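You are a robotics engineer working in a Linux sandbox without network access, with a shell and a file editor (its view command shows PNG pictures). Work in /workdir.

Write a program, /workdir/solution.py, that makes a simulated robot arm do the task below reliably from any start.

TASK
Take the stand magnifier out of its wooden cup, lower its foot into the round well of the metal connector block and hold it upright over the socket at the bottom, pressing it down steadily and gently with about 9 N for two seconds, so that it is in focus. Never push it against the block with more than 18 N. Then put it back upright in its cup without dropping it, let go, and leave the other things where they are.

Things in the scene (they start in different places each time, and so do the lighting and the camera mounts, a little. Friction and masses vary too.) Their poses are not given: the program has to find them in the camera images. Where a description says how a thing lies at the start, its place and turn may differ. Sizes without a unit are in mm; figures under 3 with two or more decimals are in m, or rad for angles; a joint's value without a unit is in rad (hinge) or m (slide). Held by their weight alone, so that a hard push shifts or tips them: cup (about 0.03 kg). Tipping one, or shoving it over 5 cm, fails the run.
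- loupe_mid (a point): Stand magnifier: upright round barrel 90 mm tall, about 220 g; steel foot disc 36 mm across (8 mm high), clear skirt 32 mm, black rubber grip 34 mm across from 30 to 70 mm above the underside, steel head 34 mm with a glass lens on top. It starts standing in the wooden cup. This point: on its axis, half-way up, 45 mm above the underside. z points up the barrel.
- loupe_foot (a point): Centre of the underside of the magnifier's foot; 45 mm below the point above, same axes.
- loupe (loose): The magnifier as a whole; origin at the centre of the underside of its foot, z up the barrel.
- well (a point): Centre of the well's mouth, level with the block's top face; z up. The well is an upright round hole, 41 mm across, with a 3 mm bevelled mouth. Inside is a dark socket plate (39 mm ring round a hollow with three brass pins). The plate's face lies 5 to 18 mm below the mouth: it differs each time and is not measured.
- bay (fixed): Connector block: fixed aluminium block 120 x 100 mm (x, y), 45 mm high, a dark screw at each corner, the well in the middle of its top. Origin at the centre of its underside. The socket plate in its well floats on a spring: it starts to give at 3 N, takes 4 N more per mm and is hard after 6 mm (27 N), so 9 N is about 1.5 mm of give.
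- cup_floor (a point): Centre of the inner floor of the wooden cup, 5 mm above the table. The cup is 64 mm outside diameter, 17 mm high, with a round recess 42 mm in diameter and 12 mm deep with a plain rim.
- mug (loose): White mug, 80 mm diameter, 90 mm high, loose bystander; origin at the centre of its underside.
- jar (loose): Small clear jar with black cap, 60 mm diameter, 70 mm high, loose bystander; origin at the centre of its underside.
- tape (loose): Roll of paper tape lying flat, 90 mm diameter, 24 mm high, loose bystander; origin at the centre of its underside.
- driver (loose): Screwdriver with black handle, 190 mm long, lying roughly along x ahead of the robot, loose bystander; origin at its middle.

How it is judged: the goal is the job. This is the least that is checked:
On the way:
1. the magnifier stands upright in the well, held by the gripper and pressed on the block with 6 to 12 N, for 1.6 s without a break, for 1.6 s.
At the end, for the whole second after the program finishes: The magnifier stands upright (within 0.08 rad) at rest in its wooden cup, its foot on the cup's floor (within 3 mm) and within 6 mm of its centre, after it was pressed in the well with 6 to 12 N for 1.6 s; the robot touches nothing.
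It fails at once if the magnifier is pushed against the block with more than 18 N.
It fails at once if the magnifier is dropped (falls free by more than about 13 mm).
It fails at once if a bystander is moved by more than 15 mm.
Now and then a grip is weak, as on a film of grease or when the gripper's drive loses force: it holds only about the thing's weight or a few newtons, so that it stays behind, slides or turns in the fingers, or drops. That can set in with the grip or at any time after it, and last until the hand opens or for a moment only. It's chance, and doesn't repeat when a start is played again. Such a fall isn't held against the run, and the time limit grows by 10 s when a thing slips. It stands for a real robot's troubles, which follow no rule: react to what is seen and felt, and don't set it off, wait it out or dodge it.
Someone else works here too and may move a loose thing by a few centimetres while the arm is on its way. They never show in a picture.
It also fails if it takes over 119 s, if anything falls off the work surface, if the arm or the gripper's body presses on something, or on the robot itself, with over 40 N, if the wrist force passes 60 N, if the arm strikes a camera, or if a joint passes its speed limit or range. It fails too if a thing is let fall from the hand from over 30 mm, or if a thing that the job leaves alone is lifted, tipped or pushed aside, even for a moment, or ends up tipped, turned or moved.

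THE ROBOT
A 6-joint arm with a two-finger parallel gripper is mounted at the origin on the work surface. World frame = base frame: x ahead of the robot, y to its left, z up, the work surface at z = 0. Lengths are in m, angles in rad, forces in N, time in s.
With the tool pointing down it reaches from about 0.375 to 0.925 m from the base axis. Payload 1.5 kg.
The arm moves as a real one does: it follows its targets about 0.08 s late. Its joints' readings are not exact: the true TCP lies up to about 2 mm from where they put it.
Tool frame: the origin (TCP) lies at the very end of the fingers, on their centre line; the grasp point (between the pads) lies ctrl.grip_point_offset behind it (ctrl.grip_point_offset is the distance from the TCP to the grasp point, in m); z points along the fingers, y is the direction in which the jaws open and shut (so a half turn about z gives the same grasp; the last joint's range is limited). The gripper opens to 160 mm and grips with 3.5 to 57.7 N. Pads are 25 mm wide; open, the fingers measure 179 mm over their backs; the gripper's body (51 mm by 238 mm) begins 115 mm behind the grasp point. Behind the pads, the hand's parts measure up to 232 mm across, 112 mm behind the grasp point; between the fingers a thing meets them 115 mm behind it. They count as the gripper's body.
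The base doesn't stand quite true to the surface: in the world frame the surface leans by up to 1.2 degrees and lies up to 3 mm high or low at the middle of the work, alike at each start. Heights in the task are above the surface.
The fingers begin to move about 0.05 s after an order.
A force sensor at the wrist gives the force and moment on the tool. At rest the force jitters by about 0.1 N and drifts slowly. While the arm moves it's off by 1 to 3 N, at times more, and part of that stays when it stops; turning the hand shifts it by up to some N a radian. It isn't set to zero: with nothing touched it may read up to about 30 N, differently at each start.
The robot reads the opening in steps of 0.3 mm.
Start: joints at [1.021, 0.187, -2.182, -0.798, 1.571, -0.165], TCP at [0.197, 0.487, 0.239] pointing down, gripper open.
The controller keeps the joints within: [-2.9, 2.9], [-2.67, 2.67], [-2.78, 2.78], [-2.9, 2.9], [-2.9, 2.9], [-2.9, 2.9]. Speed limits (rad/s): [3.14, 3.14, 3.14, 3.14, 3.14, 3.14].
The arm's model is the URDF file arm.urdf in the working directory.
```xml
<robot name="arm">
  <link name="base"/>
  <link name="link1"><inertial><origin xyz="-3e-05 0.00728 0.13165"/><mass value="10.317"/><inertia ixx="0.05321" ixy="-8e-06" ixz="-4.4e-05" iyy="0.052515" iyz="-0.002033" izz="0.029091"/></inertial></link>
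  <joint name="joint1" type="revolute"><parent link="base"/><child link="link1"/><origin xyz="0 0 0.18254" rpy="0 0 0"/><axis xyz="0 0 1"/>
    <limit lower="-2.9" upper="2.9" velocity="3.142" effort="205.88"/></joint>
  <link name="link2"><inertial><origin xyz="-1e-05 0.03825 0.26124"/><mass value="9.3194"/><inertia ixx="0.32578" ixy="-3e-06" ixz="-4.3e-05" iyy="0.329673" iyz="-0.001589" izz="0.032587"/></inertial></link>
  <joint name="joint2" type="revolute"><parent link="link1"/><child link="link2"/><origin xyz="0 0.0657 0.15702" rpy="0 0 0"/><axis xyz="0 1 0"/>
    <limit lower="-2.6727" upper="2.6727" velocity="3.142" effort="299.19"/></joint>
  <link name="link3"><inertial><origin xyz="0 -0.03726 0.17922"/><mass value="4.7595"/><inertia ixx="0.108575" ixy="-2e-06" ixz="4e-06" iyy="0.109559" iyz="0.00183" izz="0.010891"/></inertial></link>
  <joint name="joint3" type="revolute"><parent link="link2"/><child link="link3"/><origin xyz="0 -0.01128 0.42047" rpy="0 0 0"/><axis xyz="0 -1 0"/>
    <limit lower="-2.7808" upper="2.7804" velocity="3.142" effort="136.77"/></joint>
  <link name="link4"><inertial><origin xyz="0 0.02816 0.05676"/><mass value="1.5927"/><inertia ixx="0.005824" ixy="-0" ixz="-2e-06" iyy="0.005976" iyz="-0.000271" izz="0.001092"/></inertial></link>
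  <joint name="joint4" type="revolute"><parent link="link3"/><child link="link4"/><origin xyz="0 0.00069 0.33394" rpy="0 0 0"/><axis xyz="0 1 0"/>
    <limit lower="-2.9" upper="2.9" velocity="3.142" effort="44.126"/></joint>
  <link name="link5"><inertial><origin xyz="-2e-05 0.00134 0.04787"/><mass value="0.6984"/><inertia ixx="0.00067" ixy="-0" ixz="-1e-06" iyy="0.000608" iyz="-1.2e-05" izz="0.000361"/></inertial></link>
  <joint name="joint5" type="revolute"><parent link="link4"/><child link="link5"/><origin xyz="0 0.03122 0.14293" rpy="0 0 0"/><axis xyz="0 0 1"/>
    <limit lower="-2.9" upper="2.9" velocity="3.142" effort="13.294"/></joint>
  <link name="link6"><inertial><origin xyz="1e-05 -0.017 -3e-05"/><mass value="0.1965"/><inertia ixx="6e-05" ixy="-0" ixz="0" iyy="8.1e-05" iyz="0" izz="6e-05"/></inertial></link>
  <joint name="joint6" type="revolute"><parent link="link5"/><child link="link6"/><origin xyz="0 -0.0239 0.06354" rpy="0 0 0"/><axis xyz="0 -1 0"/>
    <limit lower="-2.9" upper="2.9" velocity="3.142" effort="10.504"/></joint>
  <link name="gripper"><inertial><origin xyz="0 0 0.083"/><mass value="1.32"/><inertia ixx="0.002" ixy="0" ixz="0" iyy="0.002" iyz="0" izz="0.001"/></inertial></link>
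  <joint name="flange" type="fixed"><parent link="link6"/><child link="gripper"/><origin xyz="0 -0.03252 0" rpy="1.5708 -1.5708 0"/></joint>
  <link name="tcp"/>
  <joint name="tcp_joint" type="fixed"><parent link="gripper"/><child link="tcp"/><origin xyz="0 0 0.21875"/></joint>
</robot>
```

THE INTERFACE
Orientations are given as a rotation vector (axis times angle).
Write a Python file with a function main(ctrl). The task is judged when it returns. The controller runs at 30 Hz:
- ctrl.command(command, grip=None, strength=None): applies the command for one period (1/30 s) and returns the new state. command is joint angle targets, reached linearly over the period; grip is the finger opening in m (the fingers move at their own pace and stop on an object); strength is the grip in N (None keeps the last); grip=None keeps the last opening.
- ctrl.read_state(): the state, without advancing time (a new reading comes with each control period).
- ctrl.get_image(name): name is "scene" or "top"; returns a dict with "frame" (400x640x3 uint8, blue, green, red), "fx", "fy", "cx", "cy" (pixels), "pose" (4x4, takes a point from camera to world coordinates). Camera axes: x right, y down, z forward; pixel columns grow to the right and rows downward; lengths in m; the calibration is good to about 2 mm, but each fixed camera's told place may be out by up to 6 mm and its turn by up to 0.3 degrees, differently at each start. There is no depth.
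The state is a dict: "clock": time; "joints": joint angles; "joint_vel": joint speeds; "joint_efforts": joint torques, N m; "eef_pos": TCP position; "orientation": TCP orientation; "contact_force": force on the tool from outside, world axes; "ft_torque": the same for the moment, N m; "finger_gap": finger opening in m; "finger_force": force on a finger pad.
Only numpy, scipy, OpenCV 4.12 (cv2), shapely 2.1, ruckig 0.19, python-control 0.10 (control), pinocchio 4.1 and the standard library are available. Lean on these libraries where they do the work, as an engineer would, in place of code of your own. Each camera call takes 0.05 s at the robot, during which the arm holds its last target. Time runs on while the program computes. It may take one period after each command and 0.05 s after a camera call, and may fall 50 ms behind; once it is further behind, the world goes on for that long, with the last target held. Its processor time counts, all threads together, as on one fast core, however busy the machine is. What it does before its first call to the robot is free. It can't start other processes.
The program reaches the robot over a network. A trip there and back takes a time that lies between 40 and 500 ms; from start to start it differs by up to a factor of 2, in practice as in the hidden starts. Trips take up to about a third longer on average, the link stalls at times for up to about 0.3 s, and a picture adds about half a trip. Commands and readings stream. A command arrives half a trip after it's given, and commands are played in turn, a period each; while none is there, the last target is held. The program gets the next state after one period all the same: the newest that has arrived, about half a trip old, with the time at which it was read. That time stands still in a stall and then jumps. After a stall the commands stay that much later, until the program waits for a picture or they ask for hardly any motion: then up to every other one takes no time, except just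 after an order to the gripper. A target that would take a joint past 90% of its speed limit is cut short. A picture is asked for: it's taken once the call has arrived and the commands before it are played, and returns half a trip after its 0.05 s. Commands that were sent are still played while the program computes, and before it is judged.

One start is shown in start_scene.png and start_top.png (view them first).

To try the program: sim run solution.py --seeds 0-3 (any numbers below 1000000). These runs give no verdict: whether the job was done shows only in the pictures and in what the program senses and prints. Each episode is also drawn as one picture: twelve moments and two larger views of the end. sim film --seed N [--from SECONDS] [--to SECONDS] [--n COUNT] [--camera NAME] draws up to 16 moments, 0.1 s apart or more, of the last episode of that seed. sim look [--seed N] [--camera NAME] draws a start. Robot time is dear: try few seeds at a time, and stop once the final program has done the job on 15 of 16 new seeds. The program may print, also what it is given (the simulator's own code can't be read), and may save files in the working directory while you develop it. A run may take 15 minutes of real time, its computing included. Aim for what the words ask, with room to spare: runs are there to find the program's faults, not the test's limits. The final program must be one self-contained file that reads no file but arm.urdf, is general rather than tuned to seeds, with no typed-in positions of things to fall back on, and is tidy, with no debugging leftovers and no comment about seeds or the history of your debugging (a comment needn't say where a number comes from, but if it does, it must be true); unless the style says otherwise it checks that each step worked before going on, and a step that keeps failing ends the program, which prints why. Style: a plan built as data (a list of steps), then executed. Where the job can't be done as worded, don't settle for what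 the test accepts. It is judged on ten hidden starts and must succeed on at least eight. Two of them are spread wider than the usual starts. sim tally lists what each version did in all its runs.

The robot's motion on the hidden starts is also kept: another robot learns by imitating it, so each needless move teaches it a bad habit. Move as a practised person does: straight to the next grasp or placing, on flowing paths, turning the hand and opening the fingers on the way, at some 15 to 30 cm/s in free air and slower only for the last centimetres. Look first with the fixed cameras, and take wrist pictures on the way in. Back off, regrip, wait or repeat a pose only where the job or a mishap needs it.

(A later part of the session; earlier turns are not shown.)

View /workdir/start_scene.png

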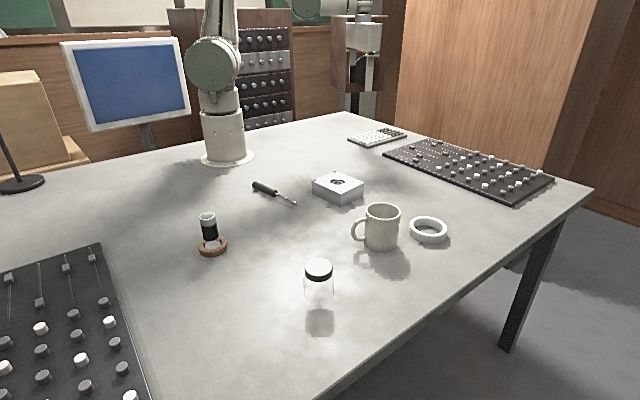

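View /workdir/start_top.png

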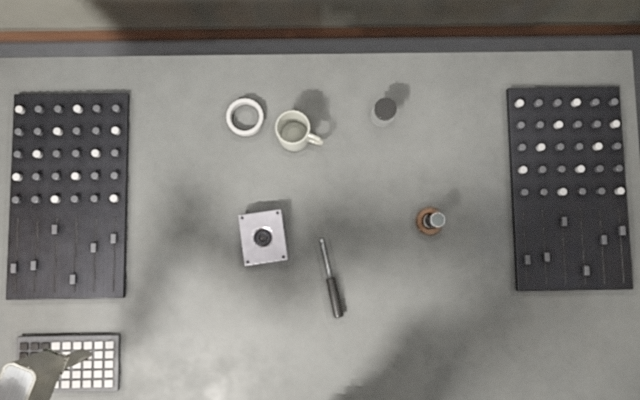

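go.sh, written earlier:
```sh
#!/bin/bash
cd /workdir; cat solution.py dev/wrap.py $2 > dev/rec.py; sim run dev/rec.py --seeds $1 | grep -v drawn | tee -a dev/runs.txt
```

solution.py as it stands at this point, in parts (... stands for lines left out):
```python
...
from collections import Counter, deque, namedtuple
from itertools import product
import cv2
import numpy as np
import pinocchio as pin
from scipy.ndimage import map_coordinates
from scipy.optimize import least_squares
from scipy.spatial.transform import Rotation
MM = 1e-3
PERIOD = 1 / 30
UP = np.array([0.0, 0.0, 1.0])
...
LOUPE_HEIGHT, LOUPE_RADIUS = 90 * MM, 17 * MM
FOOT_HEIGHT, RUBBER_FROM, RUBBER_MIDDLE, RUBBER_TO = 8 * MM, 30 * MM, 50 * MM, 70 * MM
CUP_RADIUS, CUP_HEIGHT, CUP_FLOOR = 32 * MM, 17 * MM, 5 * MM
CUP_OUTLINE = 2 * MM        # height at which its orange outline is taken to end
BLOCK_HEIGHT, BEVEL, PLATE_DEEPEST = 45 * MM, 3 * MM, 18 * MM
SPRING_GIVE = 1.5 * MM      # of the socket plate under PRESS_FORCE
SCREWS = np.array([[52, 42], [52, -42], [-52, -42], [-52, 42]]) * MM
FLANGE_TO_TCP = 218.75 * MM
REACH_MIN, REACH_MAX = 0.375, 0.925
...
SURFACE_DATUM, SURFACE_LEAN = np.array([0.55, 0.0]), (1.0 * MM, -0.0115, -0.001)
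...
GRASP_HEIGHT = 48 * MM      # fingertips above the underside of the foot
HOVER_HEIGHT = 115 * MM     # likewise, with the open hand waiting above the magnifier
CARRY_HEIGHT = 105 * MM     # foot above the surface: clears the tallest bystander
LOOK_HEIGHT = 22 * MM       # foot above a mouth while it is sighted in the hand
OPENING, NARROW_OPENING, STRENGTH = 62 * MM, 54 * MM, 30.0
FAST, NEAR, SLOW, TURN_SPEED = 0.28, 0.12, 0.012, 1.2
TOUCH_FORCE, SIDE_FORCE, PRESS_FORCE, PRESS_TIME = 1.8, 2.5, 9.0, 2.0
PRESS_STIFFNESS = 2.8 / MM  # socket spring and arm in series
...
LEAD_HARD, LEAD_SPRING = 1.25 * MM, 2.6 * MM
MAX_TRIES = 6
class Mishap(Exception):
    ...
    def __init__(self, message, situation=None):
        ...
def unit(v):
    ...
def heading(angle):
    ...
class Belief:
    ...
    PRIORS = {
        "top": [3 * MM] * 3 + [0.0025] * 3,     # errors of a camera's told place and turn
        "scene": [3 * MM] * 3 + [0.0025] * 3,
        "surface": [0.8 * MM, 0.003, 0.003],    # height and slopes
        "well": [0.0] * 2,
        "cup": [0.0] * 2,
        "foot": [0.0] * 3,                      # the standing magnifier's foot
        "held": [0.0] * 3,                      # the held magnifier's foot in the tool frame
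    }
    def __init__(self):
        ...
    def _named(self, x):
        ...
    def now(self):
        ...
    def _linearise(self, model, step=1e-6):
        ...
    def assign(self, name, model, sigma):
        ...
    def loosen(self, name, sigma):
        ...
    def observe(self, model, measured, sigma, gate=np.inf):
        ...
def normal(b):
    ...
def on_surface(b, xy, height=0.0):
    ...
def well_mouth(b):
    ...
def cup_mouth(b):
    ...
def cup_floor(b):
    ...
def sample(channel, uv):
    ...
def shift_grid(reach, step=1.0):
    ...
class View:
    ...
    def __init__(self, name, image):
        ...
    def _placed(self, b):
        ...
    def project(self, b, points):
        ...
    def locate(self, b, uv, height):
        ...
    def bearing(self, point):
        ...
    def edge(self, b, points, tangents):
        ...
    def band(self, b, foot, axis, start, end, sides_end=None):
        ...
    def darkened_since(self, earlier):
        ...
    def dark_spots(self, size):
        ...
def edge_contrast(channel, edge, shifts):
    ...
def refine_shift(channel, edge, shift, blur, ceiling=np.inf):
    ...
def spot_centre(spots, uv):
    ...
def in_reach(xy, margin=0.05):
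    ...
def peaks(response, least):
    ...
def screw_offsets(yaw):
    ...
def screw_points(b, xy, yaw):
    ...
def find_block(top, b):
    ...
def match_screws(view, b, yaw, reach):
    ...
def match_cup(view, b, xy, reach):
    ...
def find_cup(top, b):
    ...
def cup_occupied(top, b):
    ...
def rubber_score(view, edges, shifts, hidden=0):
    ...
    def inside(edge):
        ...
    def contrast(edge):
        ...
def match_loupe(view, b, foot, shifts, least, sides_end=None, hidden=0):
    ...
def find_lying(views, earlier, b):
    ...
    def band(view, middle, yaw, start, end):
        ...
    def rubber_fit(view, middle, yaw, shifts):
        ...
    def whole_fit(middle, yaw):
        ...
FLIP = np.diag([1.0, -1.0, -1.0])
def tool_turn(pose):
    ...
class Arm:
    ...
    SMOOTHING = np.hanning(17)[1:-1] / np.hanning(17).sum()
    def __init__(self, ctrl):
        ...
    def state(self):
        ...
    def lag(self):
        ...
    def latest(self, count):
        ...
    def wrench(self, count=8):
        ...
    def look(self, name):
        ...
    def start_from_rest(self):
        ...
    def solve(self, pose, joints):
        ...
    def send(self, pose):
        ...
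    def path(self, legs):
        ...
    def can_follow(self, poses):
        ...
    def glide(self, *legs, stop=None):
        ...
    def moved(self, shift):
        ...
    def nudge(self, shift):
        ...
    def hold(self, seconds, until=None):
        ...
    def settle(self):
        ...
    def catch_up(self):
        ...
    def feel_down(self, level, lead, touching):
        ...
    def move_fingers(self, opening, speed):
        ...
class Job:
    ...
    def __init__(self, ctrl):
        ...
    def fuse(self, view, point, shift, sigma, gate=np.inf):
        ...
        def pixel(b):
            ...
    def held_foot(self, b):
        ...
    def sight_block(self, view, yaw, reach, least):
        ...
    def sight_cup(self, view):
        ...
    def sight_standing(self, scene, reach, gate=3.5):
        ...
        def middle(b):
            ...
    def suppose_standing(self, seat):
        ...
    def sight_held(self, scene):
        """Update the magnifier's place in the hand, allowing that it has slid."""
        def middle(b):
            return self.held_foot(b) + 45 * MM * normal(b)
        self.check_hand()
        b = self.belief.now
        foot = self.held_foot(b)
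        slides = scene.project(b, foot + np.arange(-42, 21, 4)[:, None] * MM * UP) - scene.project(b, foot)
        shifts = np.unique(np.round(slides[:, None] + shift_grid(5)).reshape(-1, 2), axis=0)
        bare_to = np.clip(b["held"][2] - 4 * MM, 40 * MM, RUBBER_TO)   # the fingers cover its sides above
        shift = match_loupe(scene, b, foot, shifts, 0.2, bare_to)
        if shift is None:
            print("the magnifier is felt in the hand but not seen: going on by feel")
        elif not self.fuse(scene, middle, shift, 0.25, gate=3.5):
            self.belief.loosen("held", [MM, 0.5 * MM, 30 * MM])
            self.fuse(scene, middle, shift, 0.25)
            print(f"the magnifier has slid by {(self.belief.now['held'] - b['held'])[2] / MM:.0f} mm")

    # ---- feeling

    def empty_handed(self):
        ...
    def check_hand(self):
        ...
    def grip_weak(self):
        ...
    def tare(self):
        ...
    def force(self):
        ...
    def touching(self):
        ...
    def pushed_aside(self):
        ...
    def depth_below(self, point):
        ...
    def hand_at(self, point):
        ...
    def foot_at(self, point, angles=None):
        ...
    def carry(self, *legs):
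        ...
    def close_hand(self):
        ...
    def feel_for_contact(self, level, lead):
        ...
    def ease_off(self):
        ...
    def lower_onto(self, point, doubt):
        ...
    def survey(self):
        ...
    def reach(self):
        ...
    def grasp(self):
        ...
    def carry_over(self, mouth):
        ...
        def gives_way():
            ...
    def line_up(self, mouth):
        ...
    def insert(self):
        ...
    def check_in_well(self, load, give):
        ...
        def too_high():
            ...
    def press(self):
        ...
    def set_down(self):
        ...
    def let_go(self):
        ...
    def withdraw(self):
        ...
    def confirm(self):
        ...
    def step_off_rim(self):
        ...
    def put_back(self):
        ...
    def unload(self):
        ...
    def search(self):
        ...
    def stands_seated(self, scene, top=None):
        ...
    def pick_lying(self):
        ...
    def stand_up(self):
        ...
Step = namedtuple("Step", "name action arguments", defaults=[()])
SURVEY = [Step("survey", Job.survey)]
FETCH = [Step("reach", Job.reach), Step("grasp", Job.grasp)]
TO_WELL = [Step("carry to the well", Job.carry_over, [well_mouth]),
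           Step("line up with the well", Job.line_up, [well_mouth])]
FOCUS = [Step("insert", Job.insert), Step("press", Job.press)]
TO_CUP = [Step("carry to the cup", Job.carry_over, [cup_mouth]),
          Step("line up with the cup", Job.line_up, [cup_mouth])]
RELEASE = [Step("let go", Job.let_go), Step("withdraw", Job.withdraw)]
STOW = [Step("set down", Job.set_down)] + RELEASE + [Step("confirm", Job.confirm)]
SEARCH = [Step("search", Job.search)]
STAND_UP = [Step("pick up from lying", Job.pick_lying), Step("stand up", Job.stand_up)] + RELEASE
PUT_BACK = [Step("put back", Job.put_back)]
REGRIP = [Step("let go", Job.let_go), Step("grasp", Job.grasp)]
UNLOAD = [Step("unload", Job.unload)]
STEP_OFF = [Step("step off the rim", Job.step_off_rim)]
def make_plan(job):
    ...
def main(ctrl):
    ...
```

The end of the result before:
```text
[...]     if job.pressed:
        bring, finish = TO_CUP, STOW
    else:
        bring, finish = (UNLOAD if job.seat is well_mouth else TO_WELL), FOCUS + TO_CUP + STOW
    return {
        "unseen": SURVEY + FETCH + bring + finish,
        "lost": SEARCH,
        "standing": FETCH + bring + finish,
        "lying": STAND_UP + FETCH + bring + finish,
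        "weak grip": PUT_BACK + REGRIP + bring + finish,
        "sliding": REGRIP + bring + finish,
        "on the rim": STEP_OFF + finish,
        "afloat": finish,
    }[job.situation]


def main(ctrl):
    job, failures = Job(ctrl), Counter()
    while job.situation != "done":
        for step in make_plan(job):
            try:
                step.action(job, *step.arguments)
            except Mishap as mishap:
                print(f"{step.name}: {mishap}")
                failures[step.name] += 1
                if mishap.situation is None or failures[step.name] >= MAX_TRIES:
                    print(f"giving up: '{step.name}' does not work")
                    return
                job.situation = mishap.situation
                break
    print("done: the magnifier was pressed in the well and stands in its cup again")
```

```bash
cd /workdir && cat dev/replay.py; cat dev/go.sh; cat dev/wrap.py 2>/dev/null; ls dev; ls data | wc -l; tail -30 dev/runs.txt; sim tally | tail -30
```

```text
import sys,pickle,re;sys.path.insert(0,'.')
import solution as S
from solution import *
np.set_printoptions(precision=1,suppress=True,linewidth=220)
txt=open('dev/runs.txt').read();R=[]
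for blk in txt.split('seed ')[1:]:
    m=re.findall(r'TRUTH axis (\d) centre (\S+)',blk)
    if len(m)==2:
        t=re.search(r'TOUCH block .*surface (\S+)',blk)
        R.append((blk.split(':')[0],pickle.load(open(re.search(r'data/r_\d+.pkl',blk)[0],'rb')),np.array([float(m[1][1]),float(m[0][1])]),'slides' in blk))
class C:
    def __init__(s,d): s.d=d;s.k=0
    def read_state(s): return s.d['log'][0][3] if s.k<3 else s.d['log'][s.d['ims'][s.k-1][2]][3]
    def get_image(s,n): s.k+=1; return s.d['ims'][s.k-1][1]
def run(d,mean=None):
    j=Job(C(d));ev={}
    for e in d['ev']: ev.setdefault(e[0],e[1])
    if mean is not None:
        oi=Belief.__init__
        def ini(s): oi(s); s.mean[s.slots['surface']]=mean
        Belief.__init__=ini
    j.survey()
    if mean is not None: Belief.__init__=oi
    a=j.arm;a.glide=lambda *l,**k:True;j.close_hand=lambda:None
    j.reach();a.pose=d['log'][ev['carry to the well']-1][2];j.yaw=a.pose[3];j.grasp()
    j.belief.loosen('held',LOOSE)
    a.pose=d['ims'][3][4];j.sight_held(a.look('scene'));b=j.belief.now
    v,J=j.belief._linearise(lambda b:well_mouth(b)-tool_turn(a.pose)@b['held'])
    return j.foot_at(well_mouth(b))[:3]*1000,np.sqrt(np.diag(J@j.belief.cov@J.T))*1000,j.yaw,b
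LOOSE=0.6e-3
def ev(mean=None,verbose=False):
    E=[]
    for s,d,t,sl in R:
        p,sd,yaw,b=run(d,mean);e=t-p[:2];e=np.array([e@heading(yaw)[:2],e@heading(yaw+np.pi/2)[:2]]);E.append(e)
        if verbose: print(s,e,sd,b['well']*1000,b['surface']*1000,b['held']*1000)
    E=np.array(E);print('mean',E.mean(0).round(2).tolist(),'rms',np.sqrt((E**2).mean(0)).round(2).tolist(),'max',np.linalg.norm(E,axis=1).max().round(2))
if __name__=='__main__':
    ev(verbose=True)
    Belief.PRIORS['surface']=[.5e-3,.002,.002];ev([1e-3,-.0115,-.001],True)
    for s,d,t,sl in R:
        e=[e for e in d['ev'] if e[0]=='let go'][-1];L=d['log'];b=Belief();b.mean=e[3];b=b.now
        print(s,'cup floor contact err %.1f'%((L[e[1]+5][3]['eef_pos'][2]-b['held'][2]-cup_floor(b)[2])*1000))
#!/bin/bash
cd /workdir; cat solution.py dev/wrap.py $2 > dev/rec.py; sim run dev/rec.py --seeds $1 | grep -v drawn | tee -a dev/runs.txt

# ---- dev recorder
import pickle as _pk, time as _tm
_main=main
class _Rec:
    def __init__(s,c): s.c=c; s.log=[]; s.ims=[]; s.ev=[]; s.grip_point_offset=c.grip_point_offset; s.job=None
    def command(s,q,grip=None,strength=None):
        grip,strength=_FAULT(s,grip,strength)
        r=s.c.command(q,grip,strength); s.log.append((np.array(q),grip,s.job.arm.pose.copy(),r)); return r
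    def read_state(s): return s.c.read_state()
    def get_image(s,n):
        im=s.c.get_image(n); s.ims.append((n,im,len(s.log),s.job.belief.now,None if s.job.arm.pose is None else s.job.arm.pose.copy())); return im
def _FAULT(s,grip,strength): return grip,strength
def main(ctrl):
    R=_Rec(ctrl); oi=Job.__init__
    def ini(self,c): R.job=self; oi(self,c)
    Job.__init__=ini
    def wrapstep(st):
        def act(job,*a):
            R.ev.append((st.name,len(R.log),job.arm.state['clock'],job.belief.mean.copy(),job.belief.cov.copy()))
            return st.action(job,*a)
        return st._replace(action=act)
    for L in [v for v in globals().values() if isinstance(v,list) and v and isinstance(v[0],Step)]:
        L[:]=[wrapstep(s) for s in L]
    of=Job.fuse
    def fuse(self,view,point,shift,sigma,gate=np.inf):
        ok=of(self,view,point,shift,sigma,gate); R.fz.append((R.ev[-1][0],view.name,point.__name__,np.round(shift,2).tolist(),ok)); return ok
    R.fz=[]; Job.fuse=fuse
    try: _main(R)
    finally:
        R.ev.append(('end',len(R.log),R.job.arm.state['clock'],R.job.belief.mean.copy(),R.job.belief.cov.copy()))
        name='data/r_%d.pkl'%(int(_tm.time()*1000)%10**9)
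        _pk.dump(dict(log=R.log,ims=R.ims,ev=R.ev,fz=R.fz,trips=R.job.arm.trips),open(name,'wb')); print(name)
an1.py
an2.py
crops.py
d18.py
d7.py
d9.py
dblk.py
edit1.py
edit10.py
edit11.py
edit2.py
edit3.py
edit4.py
edit5.py
edit6.py
edit7.py
edit8.py
edit9.py
f_drop.py
f_mix.py
f_rim.py
f_truth.py
feas.py
final1.txt
forces.py
go.sh
last.py
looks.py
misc.py
occ.py
off.py
offl.py
probe.py
probe2.py
rec.py
replay.py
runs.txt
scores.py
show.py
v0.py
wrap.py
zoom.py
zoom2.py
38
  printed:
    FAULT well [-4.2  5.2]
    press: the foot bears on the well's rim
    press: the foot bears on the well's rim
    pressed with 8.6 N, 6.7 mm down the well
    FAULT cup [-6.3 -0.5]
    set down: the foot bears on the cup's rim
    done: the magnifier was pressed in the well and stands in its cup again
    data/r_218724813.pkl
seed 19: ran (44.9 s, 0.16 s of it while the program computed)
  peaks (forces smoothed over 0.04 s; joint_speed as a share of its limit): {'wrist_N': 9.28, 'joint_speed': 0.23}
  printed:
    FAULT well [ 4.2 -2. ]
    press: the foot bears on the well's rim
    press: the foot bears on the well's rim
    pressed with 8.7 N, 11.1 mm down the well
    FAULT cup [-4.4  2.9]
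    set down: the foot bears on the cup's rim
    done: the magnifier was pressed in the well and stands in its cup again
    data/r_218727914.pkl
4 run
seed 204: ran (40.37 s, 0.14 s of it while the program computed)
  peaks (forces smoothed over 0.04 s; joint_speed as a share of its limit): {'wrist_N': 9.83, 'joint_speed': 0.22}
  printed:
    pressed with 9.0 N, 16.9 mm down the well
    the magnifier has slid by -0 mm
    set down: the foot bears on the cup's rim
    done: the magnifier was pressed in the well and stands in its cup again
    data/r_218895075.pkl
1 run
version 1, dev/probe.py: 4 runs, on seeds 0-3; peak wrist force 2 N, highest fall 0 mm, largest shift of a thing to be left alone 0 mm
version 2, dev/probe2.py: 1 runs, on seeds 3; peak wrist force 12 N, highest fall 0 mm, largest shift of a thing to be left alone 0 mm
version 3, dev/rec.py: 4 runs, on seeds 0-3; peak wrist force 12 N, highest fall 0 mm, largest shift of a thing to be left alone 0 mm
version 4, dev/rec.py: 4 runs, on seeds 4-7; peak wrist force 6 N, highest fall 80 mm, largest shift of a thing to be left alone 49 mm
version 5, dev/rec.py: 4 runs, on seeds 7-10; peak wrist force 21 N, highest fall 91 mm, largest shift of a thing to be left alone 32 mm
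version 6, dev/rec.py: 8 runs, on seeds 7-14; peak wrist force 24 N, highest fall 0 mm, largest shift of a thing to be left alone 0 mm
version 7, dev/rec.py: 4 runs, on seeds 15-18; peak wrist force 16 N, highest fall 1 mm, largest shift of a thing to be left alone 0 mm
version 8, dev/rec.py: 4 runs, on seeds 128,142,148,151; peak wrist force 10 N, highest fall 0 mm, largest shift of a thing to be left alone 0 mm
version 9, dev/rec.py: 4 runs, on seeds 16-19; peak wrist force 10 N, highest fall 0 mm, largest shift of a thing to be left alone 0 mm
version 10, solution.py as it stands: 8 runs, on seeds 200-207; peak wrist force 10 N, highest fall 0 mm, largest shift of a thing to be left alone 0 mm
version 11, dev/rec.py: 1 runs, on seeds 204; peak wrist force 10 N, highest fall 0 mm, largest shift of a thing to be left alone 0 mm
```

```bash
cd /workdir && cat > dev/askew.py <<'E'
import sys,pickle,glob;sys.path.insert(0,'.')
from solution import *
rows=[]
for f in sorted(glob.glob('data/r_*.pkl')):
    d=pickle.load(open(f,'rb'))
    if 'fz' not in d: continue
    for step,key in (('line up with the well','well'),('line up with the cup','cup')):
        ev=[e for e in d['ev'] if e[0]==step]
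        fz=[z for z in d['fz'] if z[0]==step and z[2]=='middle']
        if not ev or not fz: continue
        im=[i for i in d['ims'] if i[2]>=ev[0][1] and i[0]=='scene']
        if not im: continue
        im=im[0];v=View('scene',im[1]);p=im[4]
        a=(p[3]-v.bearing(p[:3])+np.pi/2)%np.pi-np.pi/2
        rows.append((np.degrees(a),key,fz[0][3],fz[0][4],f))
for r in sorted(rows): print('%.0f'%r[0],*r[1:])
E
python3 dev/askew.py
```

```text
-24 cup [-0.7, 0.32] True data/r_217871484.pkl
-24 cup [0.49, 0.53] True data/r_217686754.pkl
-23 cup [-2.39, 0.41] True data/r_218895075.pkl
-21 cup [-1.63, -0.19] True data/r_217912277.pkl
-20 cup [-1.12, 0.28] True data/r_218256734.pkl
-17 cup [-1.89, 0.25] True data/r_217874230.pkl
-17 cup [-1.68, -0.46] True data/r_217686291.pkl
-15 cup [-0.59, 0.07] True data/r_218718433.pkl
-12 well [0.04, 0.88] True data/r_218263428.pkl
-12 well [0.96, -1.08] True data/r_218724813.pkl
-10 well [-0.16, 0.35] True data/r_218633109.pkl
-10 well [0.3, -0.35] True data/r_218629658.pkl
-9 well [0.92, -0.6] True data/r_217921662.pkl
-9 well [-1.74, -0.55] True data/r_218631472.pkl
-8 well [0.52, -0.78] True data/r_217919309.pkl
-7 well [0.63, -0.15] True data/r_218727914.pkl
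-7 well [-0.94, 0.64] True data/r_218724362.pkl
-7 well [-0.5, 0.7] True data/r_218260849.pkl
-7 well [0.26, 0.86] True data/r_217924493.pkl
-6 well [-0.16, -0.78] True data/r_217864336.pkl
-4 well [0.86, -0.13] True data/r_217867790.pkl
-4 well [0.91, -0.21] True data/r_217702024.pkl
-1 well [0.27, -0.28] True data/r_218627994.pkl
2 cup [0.52, 0.24] True data/r_218627994.pkl
4 well [-0.24, 0.54] True data/r_217874230.pkl
4 well [-0.23, 0.43] True data/r_217686291.pkl
5 well [0.09, -0.8] True data/r_218718433.pkl
5 well [0.46, 0.93] True data/r_218249787.pkl
6 well [-0.16, 0.11] True data/r_218895075.pkl
6 well [-1.73, -0.79] True data/r_217912277.pkl
7 well [0.65, -0.41] True data/r_218256734.pkl
8 well [0.38, -0.39] True data/r_217686754.pkl
8 well [1.91, -0.43] True data/r_217871484.pkl
10 cup [0.4, -0.43] True data/r_218724362.pkl
10 cup [0.53, -0.53] True data/r_217924493.pkl
11 cup [0.63, 0.45] True data/r_218260849.pkl
11 cup [-0.41, -0.07] True data/r_217867790.pkl
11 cup [-0.44, 0.28] True data/r_217702024.pkl
13 cup [0.15, -0.01] True data/r_217864336.pkl
15 cup [-0.26, -0.06] True data/r_218727914.pkl
18 cup [1.14, -0.36] True data/r_218263428.pkl
18 cup [0.08, 2.47] False data/r_217919309.pkl
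18 cup [0.62, 0.07] True data/r_218724813.pkl
20 cup [0.76, -0.06] True data/r_217921662.pkl
21 cup [0.54, -0.38] True data/r_218633109.pkl
21 cup [-0.14, 0.12] True data/r_218631472.pkl
21 cup [0.25, -0.09] True data/r_218629658.pkl
```

```bash
cd /workdir && cp solution.py dev/v10.py && python3 - <<'E'
s=open('solution.py').read()
a='''        shift = match_loupe(scene, b, foot, shifts, 0.2, bare_to)
        if shift is None:
            print("the magnifier is felt in the hand but not seen: going on by feel")
        elif not self.fuse(scene, middle, shift, 0.25, gate=3.5):
            self.belief.loosen("held", [MM, 0.5 * MM, 30 * MM])
            self.fuse(scene, middle, shift, 0.25)
'''
b='''        shift = match_loupe(scene, b, foot, shifts, 0.2, bare_to)
        # Seen askew, the fingers merge with the rubber's sides, so its place across counts for less.
        askew = abs(np.sin(self.arm.pose[3] - scene.bearing(foot)))
        sigma = [0.25 + 8 * max(askew - 0.2, 0), 0.25]
        if shift is None:
            print("the magnifier is felt in the hand but not seen: going on by feel")
        elif not self.fuse(scene, middle, shift, sigma, gate=3.5):
            self.belief.loosen("held", [MM, 0.5 * MM, 30 * MM])
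            self.fuse(scene, middle, shift, sigma)
'''
assert a in s
open('solution.py','w').write(s.replace(a,b))
E
dev/go.sh 204; python3 dev/replay.py | grep mean
```

```text
seed 204: ran (36.64 s, 0.19 s of it while the program computed)
  peaks (forces smoothed over 0.04 s; joint_speed as a share of its limit): {'wrist_N': 7.46, 'joint_speed': 0.22}
  printed:
    pressed with 9.0 N, 17.1 mm down the well
    done: the magnifier was pressed in the well and stands in its cup again
    data/r_218998886.pkl
1 run
mean [0.11, -0.05] rms [0.98, 0.73] max 2.09
mean [-0.01, -0.06] rms [0.93, 0.71] max 2.12
```

```bash
cd /workdir && awk 'length>120' solution.py; md5sum solution.py; sim run solution.py --seeds 208-215 | tee dev/final2.txt
```

```text
998c04e9e9ef37ca073fc20a13060b16  solution.py
seed 208: ran (32.64 s, 0.1 s of it while the program computed)
  peaks (forces smoothed over 0.04 s; joint_speed as a share of its limit): {'wrist_N': 6.72, 'joint_speed': 0.2}
  printed:
    pressed with 8.5 N, 15.7 mm down the well
    done: the magnifier was pressed in the well and stands in its cup again
seed 209: ran (28.38 s, 0.1 s of it while the program computed)
  peaks (forces smoothed over 0.04 s; joint_speed as a share of its limit): {'wrist_N': 7.59, 'joint_speed': 0.23}
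  printed:
    pressed with 8.8 N, 14.3 mm down the well
    done: the magnifier was pressed in the well and stands in its cup again
seed 210: ran (26.66 s, 0.14 s of it while the program computed)
  peaks (forces smoothed over 0.04 s; joint_speed as a share of its limit): {'wrist_N': 8.43, 'joint_speed': 0.27}
  printed:
    pressed with 8.4 N, 7.4 mm down the well
    done: the magnifier was pressed in the well and stands in its cup again
seed 211: ran (28.0 s, 0.1 s of it while the program computed)
  peaks (forces smoothed over 0.04 s; joint_speed as a share of its limit): {'wrist_N': 6.81, 'joint_speed': 0.22}
  printed:
    the magnifier has slid by 8 mm
    pressed with 8.5 N, 11.1 mm down the well
    done: the magnifier was pressed in the well and stands in its cup again
seed 212: ran (33.32 s, 0.09 s of it while the program computed)
  peaks (forces smoothed over 0.04 s; joint_speed as a share of its limit): {'wrist_N': 7.95, 'joint_speed': 0.25}
  printed:
    pressed with 9.5 N, 11.0 mm down the well
    done: the magnifier was pressed in the well and stands in its cup again
seed 213: ran (34.3 s, 0.14 s of it while the program computed)
  peaks (forces smoothed over 0.04 s; joint_speed as a share of its limit): {'wrist_N': 7.54, 'joint_speed': 0.26}
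  printed:
    pressed with 9.0 N, 14.6 mm down the well
    done: the magnifier was pressed in the well and stands in its cup again
seed 214: ran (34.83 s, 0.09 s of it while the program computed)
  peaks (forces smoothed over 0.04 s; joint_speed as a share of its limit): {'wrist_N': 8.24, 'joint_speed': 0.28}
  printed:
    pressed with 8.8 N, 8.6 mm down the well
    done: the magnifier was pressed in the well and stands in its cup again
seed 215: ran (36.79 s, 0.09 s of it while the program computed)
  peaks (forces smoothed over 0.04 s; joint_speed as a share of its limit): {'wrist_N': 7.5, 'joint_speed': 0.23}
  printed:
    press: the magnifier slides in the fingers
    pressed with 8.8 N, 12.1 mm down the well
    done: the magnifier was pressed in the well and stands in its cup again
seed 208 drawn, picture: /workdir/pics/film_55_208.png
seed 209 drawn, picture: /workdir/pics/film_55_209.png
seed 210 drawn, picture: /workdir/pics/film_55_210.png
seed 211 drawn, picture: /workdir/pics/film_55_211.png
seed 212 drawn, picture: /workdir/pics/film_55_212.png
seed 213 drawn, picture: /workdir/pics/film_55_213.png
seed 214 drawn, picture: /workdir/pics/film_55_214.png
seed 215 drawn, picture: /workdir/pics/film_55_215.png
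8 run
```

```bash
cd /workdir && sim run solution.py --seeds 216-223 | tee -a dev/final2.txt
```

View /workdir/pics/film_55_215.png

```text
seed 216: ran (34.18 s, 0.09 s of it while the program computed)
  peaks (forces smoothed over 0.04 s; joint_speed as a share of its limit): {'wrist_N': 7.05, 'joint_speed': 0.2}
  printed:
    carry to the well: the grip has gone weak
    the magnifier has slid by 4 mm
    pressed with 9.2 N, 9.0 mm down the well
    done: the magnifier was pressed in the well and stands in its cup again
seed 217: ran (27.35 s, 0.16 s of it while the program computed)
  peaks (forces smoothed over 0.04 s; joint_speed as a share of its limit): {'wrist_N': 10.22, 'joint_speed': 0.35}
  printed:
    pressed with 8.5 N, 9.0 mm down the well
    done: the magnifier was pressed in the well and stands in its cup again
seed 218: ran (28.32 s, 0.1 s of it while the program computed)
  peaks (forces smoothed over 0.04 s; joint_speed as a share of its limit): {'wrist_N': 7.46, 'joint_speed': 0.23}
  printed:
    pressed with 8.7 N, 6.7 mm down the well
    done: the magnifier was pressed in the well and stands in its cup again
seed 219: ran (32.4 s, 0.13 s of it while the program computed)
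  peaks (forces smoothed over 0.04 s; joint_speed as a share of its limit): {'wrist_N': 7.41, 'joint_speed': 0.18}
  printed:
    pressed with 8.6 N, 8.1 mm down the well
    done: the magnifier was pressed in the well and stands in its cup again
seed 220: ran (29.62 s, 0.12 s of it while the program computed)
  peaks (forces smoothed over 0.04 s; joint_speed as a share of its limit): {'wrist_N': 8.35, 'joint_speed': 0.28}
  printed:
    pressed with 9.1 N, 15.1 mm down the well
    done: the magnifier was pressed in the well and stands in its cup again
seed 221: ran (33.04 s, 0.13 s of it while the program computed)
  peaks (forces smoothed over 0.04 s; joint_speed as a share of its limit): {'wrist_N': 8.75, 'joint_speed': 0.31}
  printed:
    pressed with 9.2 N, 16.1 mm down the well
    done: the magnifier was pressed in the well and stands in its cup again
seed 222: ran (31.82 s, 0.15 s of it while the program computed)
  peaks (forces smoothed over 0.04 s; joint_speed as a share of its limit): {'wrist_N': 7.43, 'joint_speed': 0.22}
  printed:
    pressed with 9.0 N, 18.1 mm down the well
    done: the magnifier was pressed in the well and stands in its cup again
seed 223: ran (33.52 s, 0.13 s of it while the program computed)
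  peaks (forces smoothed over 0.04 s; joint_speed as a share of its limit): {'wrist_N': 7.6, 'joint_speed': 0.25}
  printed:
    pressed with 9.5 N, 11.8 mm down the well
    done: the magnifier was pressed in the well and stands in its cup again
seed 216 drawn, picture: /workdir/pics/film_63_216.png
seed 217 drawn, picture: /workdir/pics/film_63_217.png
seed 218 drawn, picture: /workdir/pics/film_63_218.png
seed 219 drawn, picture: /workdir/pics/film_63_219.png
seed 220 drawn, picture: /workdir/pics/film_63_220.png
seed 221 drawn, picture: /workdir/pics/film_63_221.png
seed 222 drawn, picture: /workdir/pics/film_63_222.png
seed 223 drawn, picture: /workdir/pics/film_63_223.png
8 run
```

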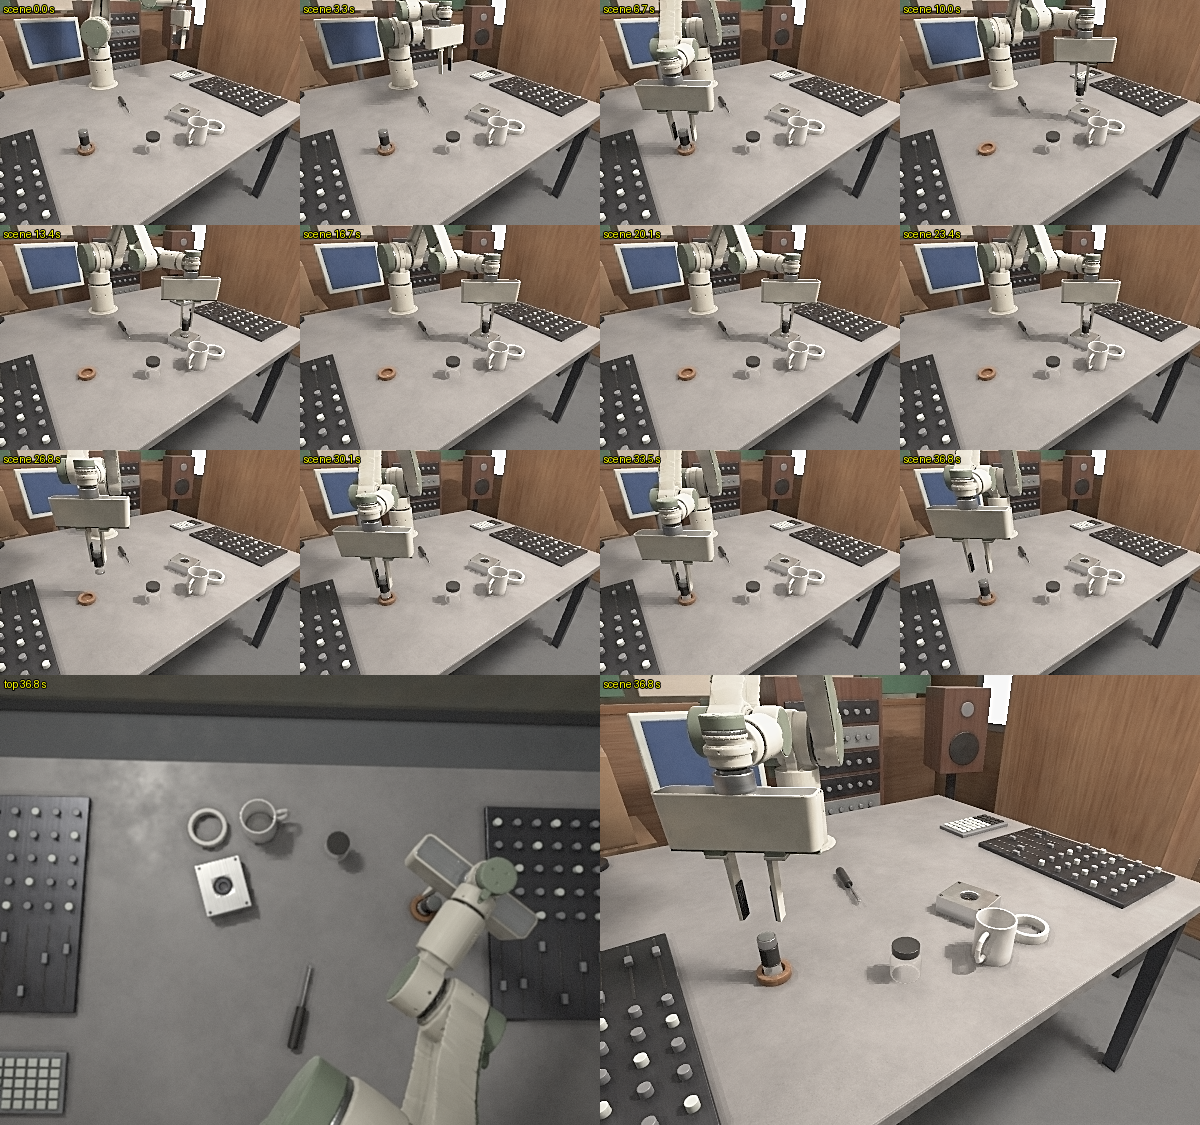

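```bash
cd /workdir && python3 - <<'E'
import cv2,glob,numpy as np
fs=sorted(glob.glob('pics/film_55_2*.png')+glob.glob('pics/film_63_2*.png'),key=lambda f:f[-7:])
T=[]
for f in fs:
    im=cv2.imread(f)[675:,600:][130:400,30:530].copy();cv2.putText(im,f[-7:-4],(5,20),0,.7,(0,255,255),2);T.append(im)
cv2.imwrite('pics/ends.png',np.vstack([np.hstack(T[i:i+4]) for i in range(0,16,4)]))
E
sim tally | tail -4; md5sum solution.py; python3 -m pyflakes solution.py 2>&1 | head; grep -n -i "seed\|debug" solution.py
```

View /workdir/pics/ends.png

```text
version 10, solution.py: 8 runs, on seeds 200-207; peak wrist force 10 N, highest fall 0 mm, largest shift of a thing to be left alone 0 mm
version 11, dev/rec.py: 1 runs, on seeds 204; peak wrist force 10 N, highest fall 0 mm, largest shift of a thing to be left alone 0 mm
version 12, dev/rec.py: 1 runs, on seeds 204; peak wrist force 8 N, highest fall 0 mm, largest shift of a thing to be left alone 0 mm
version 13, solution.py as it stands: 16 runs, on seeds 208-223; peak wrist force 10 N, highest fall 0 mm, largest shift of a thing to be left alone 0 mm
998c04e9e9ef37ca073fc20a13060b16  solution.py
```

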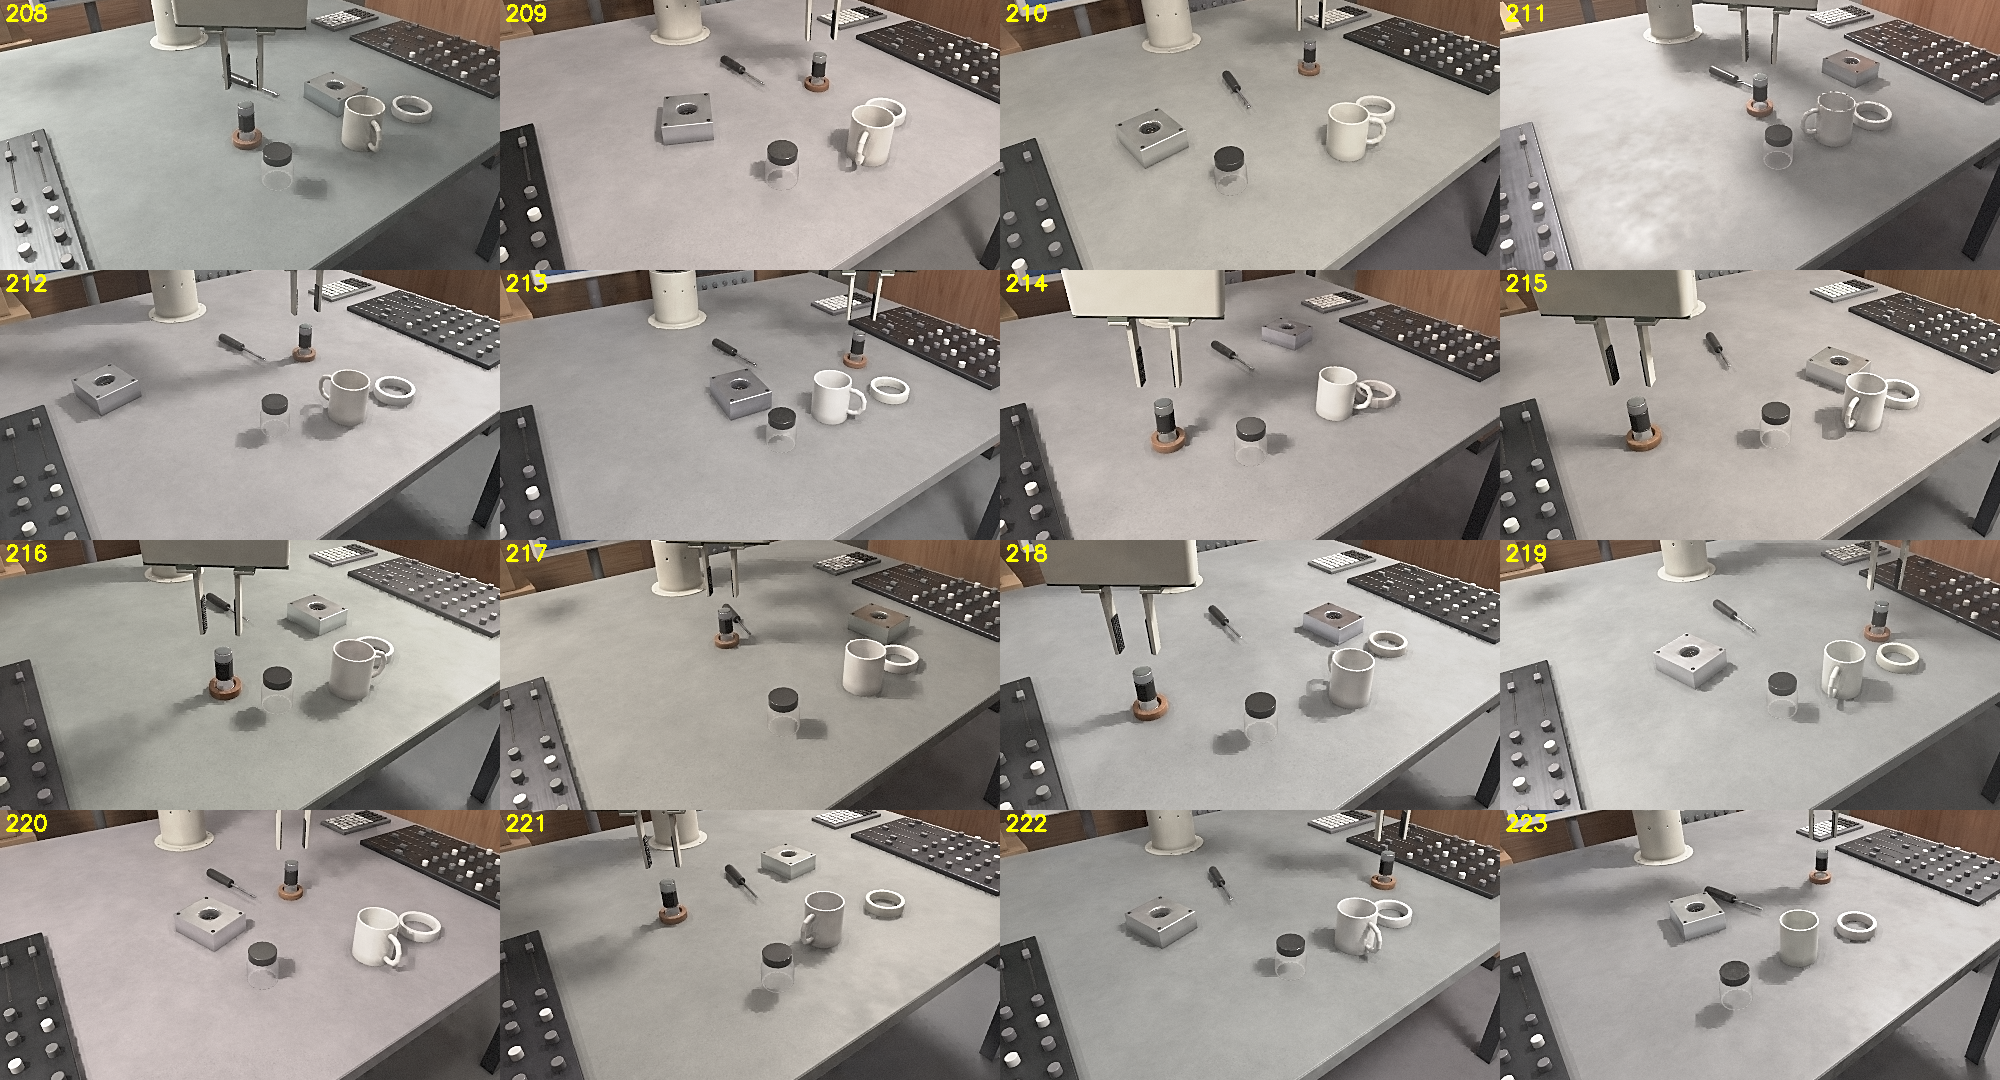

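```bash
cd /workdir && python3 - <<'E'
import re,pickle,numpy as np
for blk in open('dev/runs.txt').read().split('seed ')[1:]:
    m=re.search(r"'wrist_N': ([\d.]+)",blk)
    if m and float(m[1])>12:
        f=re.search(r'data/r_\d+.pkl',blk)[0];d=pickle.load(open(f,'rb'))
        F=np.array([l[3]['contact_force'] for l in d['log']]);F-=F[0];k=np.linalg.norm(F,axis=1).argmax()
        print(blk.split(':')[0],m[1],'read peak',F[k].round(1),'in',[e[0] for e in d['ev'] if e[1]<=k][-1],'tcp',np.round(d['log'][k][3]['eef_pos'],3),'|',' / '.join(l.strip()[:50] for l in blk.split('\n')[3:-2]))
E
```

```text
9 20.79 read peak [-7.6 -0.7 20.9] in search tcp [0.678 0.206 0.027] | pressed with 9.5 N, 7.1 mm down the well / FAULT drop carry to the cup 29 / carry to the cup: the magnifier slipped out of the / pick up from lying: the fingers shut to 43 mm, not / pick up from lying: the fingers shut to 28 mm, not / set down: the foot bears on the cup's rim / done: the magnifier was pressed in the well and st
8 20.16 read peak [-9.7 -3.5 17.2] in touch tcp [0.428 0.345 0.047] | press: the foot bears on the well's rim / pressed with 9.4 N, 15.9 mm down the well / TRUTH axis 1 centre 366.19 width 5.32 err -0.38 / TRUTH axis 0 centre 400.57 width 5.74 err -0.34 / TOUCH head [575.0, -161.0] surface -2.13 believed  / TOUCH block [428.0, 345.0] surface 1.97 believed 0 / done: the magnifier was pressed in the well and st
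9 23.88 read peak [-13.4   2.5  20.8] in touch tcp [ 0.501 -0.049  0.047] | pressed with 9.0 N, 6.7 mm down the well / TRUTH axis 1 centre -29.95 width 4.54 err 0.51 / TRUTH axis 0 centre 473.41 width 5.83 err 1.78 / TOUCH head [654.0, 95.0] surface -3.39 believed 0. / TOUCH block [501.0, -49.0] surface 1.84 believed 1 / done: the magnifier was pressed in the well and st
10 21.3 read peak [-11.5  -0.8  17.9] in touch tcp [0.565 0.11  0.046] | pressed with 9.3 N, 9.6 mm down the well / TRUTH axis 1 centre 131.46 width 5.23 err 1.42 / TRUTH axis 0 centre 531.79 width 5.85 err -0.72 / TOUCH head [476.0, -324.0] surface -0.86 believed  / TOUCH block [565.0, 110.0] surface 0.76 believed 0 / done: the magnifier was pressed in the well and st
11 21.76 read peak [-11.3  -4.2  18.9] in touch tcp [0.435 0.273 0.047] | the cup has moved by 6 mm / pressed with 9.2 N, 14.8 mm down the well / TRUTH axis 1 centre 294.25 width 5.11 err -1.70 / TRUTH axis 0 centre 403.46 width 5.61 err 1.03 / TOUCH head [461.0, -228.0] surface -0.67 believed  / TOUCH block [435.0, 273.0] surface 2.10 believed 0 / done: the magnifier was pressed in the well and st
12 20.27 read peak [-8.5  6.6 18.2] in touch tcp [ 0.453 -0.219  0.047] | pressed with 9.0 N, 6.5 mm down the well / TRUTH axis 1 centre -204.06 width 4.50 err -0.43 / TRUTH axis 0 centre 421.52 width 6.30 err 1.68 / the magnifier has slid by 7 mm / TOUCH head [558.0, 139.0] surface -2.28 believed - / TOUCH block [453.0, -219.0] surface 2.55 believed  / done: the magnifier was pressed in the well and st
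13 23.26 read peak [-8.9  8.5 19.9] in touch tcp [ 0.462 -0.253  0.047] | press: the magnifier slides in the fingers / pressed with 9.1 N, 13.0 mm down the well / TRUTH axis 1 centre -237.84 width 5.20 err -0.58 / TRUTH axis 0 centre 429.34 width 5.96 err 0.72 / TOUCH head [596.0, 139.0] surface 4.25 believed 0. / TOUCH block [462.0, -253.0] surface 2.43 believed  / done: the magnifier was pressed in the well and st
14 17.11 read peak [-9.9  3.7 13.8] in touch tcp [ 0.656 -0.152  0.045] | pressed with 8.5 N, 10.4 mm down the well / TRUTH axis 1 centre -128.27 width 5.59 err 0.99 / TRUTH axis 0 centre 624.31 width 5.69 err 0.22 / TOUCH head [537.0, 240.0] surface -2.22 believed 1 / TOUCH block [656.0, -152.0] surface -0.09 believed / done: the magnifier was pressed in the well and st / data/r_217924493.pkl
17 16.07 read peak [11.1 11.  -5.8] in step off the rim tcp [0.518 0.183 0.094] | FAULT shift ['foot', 'cup'] [-14. -32.] / the magnifier has been moved by 35 mm / carry to the well: the grip has gone weak / FAULT shift ['well'] [-2.6 -5.9] / press: the foot bears on the well's rim / press: the foot bears on the well's rim / press: the foot bears on the well's rim / press: the foot bears on the well's rim / press: the foot bears on the well's rim / giving up: 'press' does not work
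```

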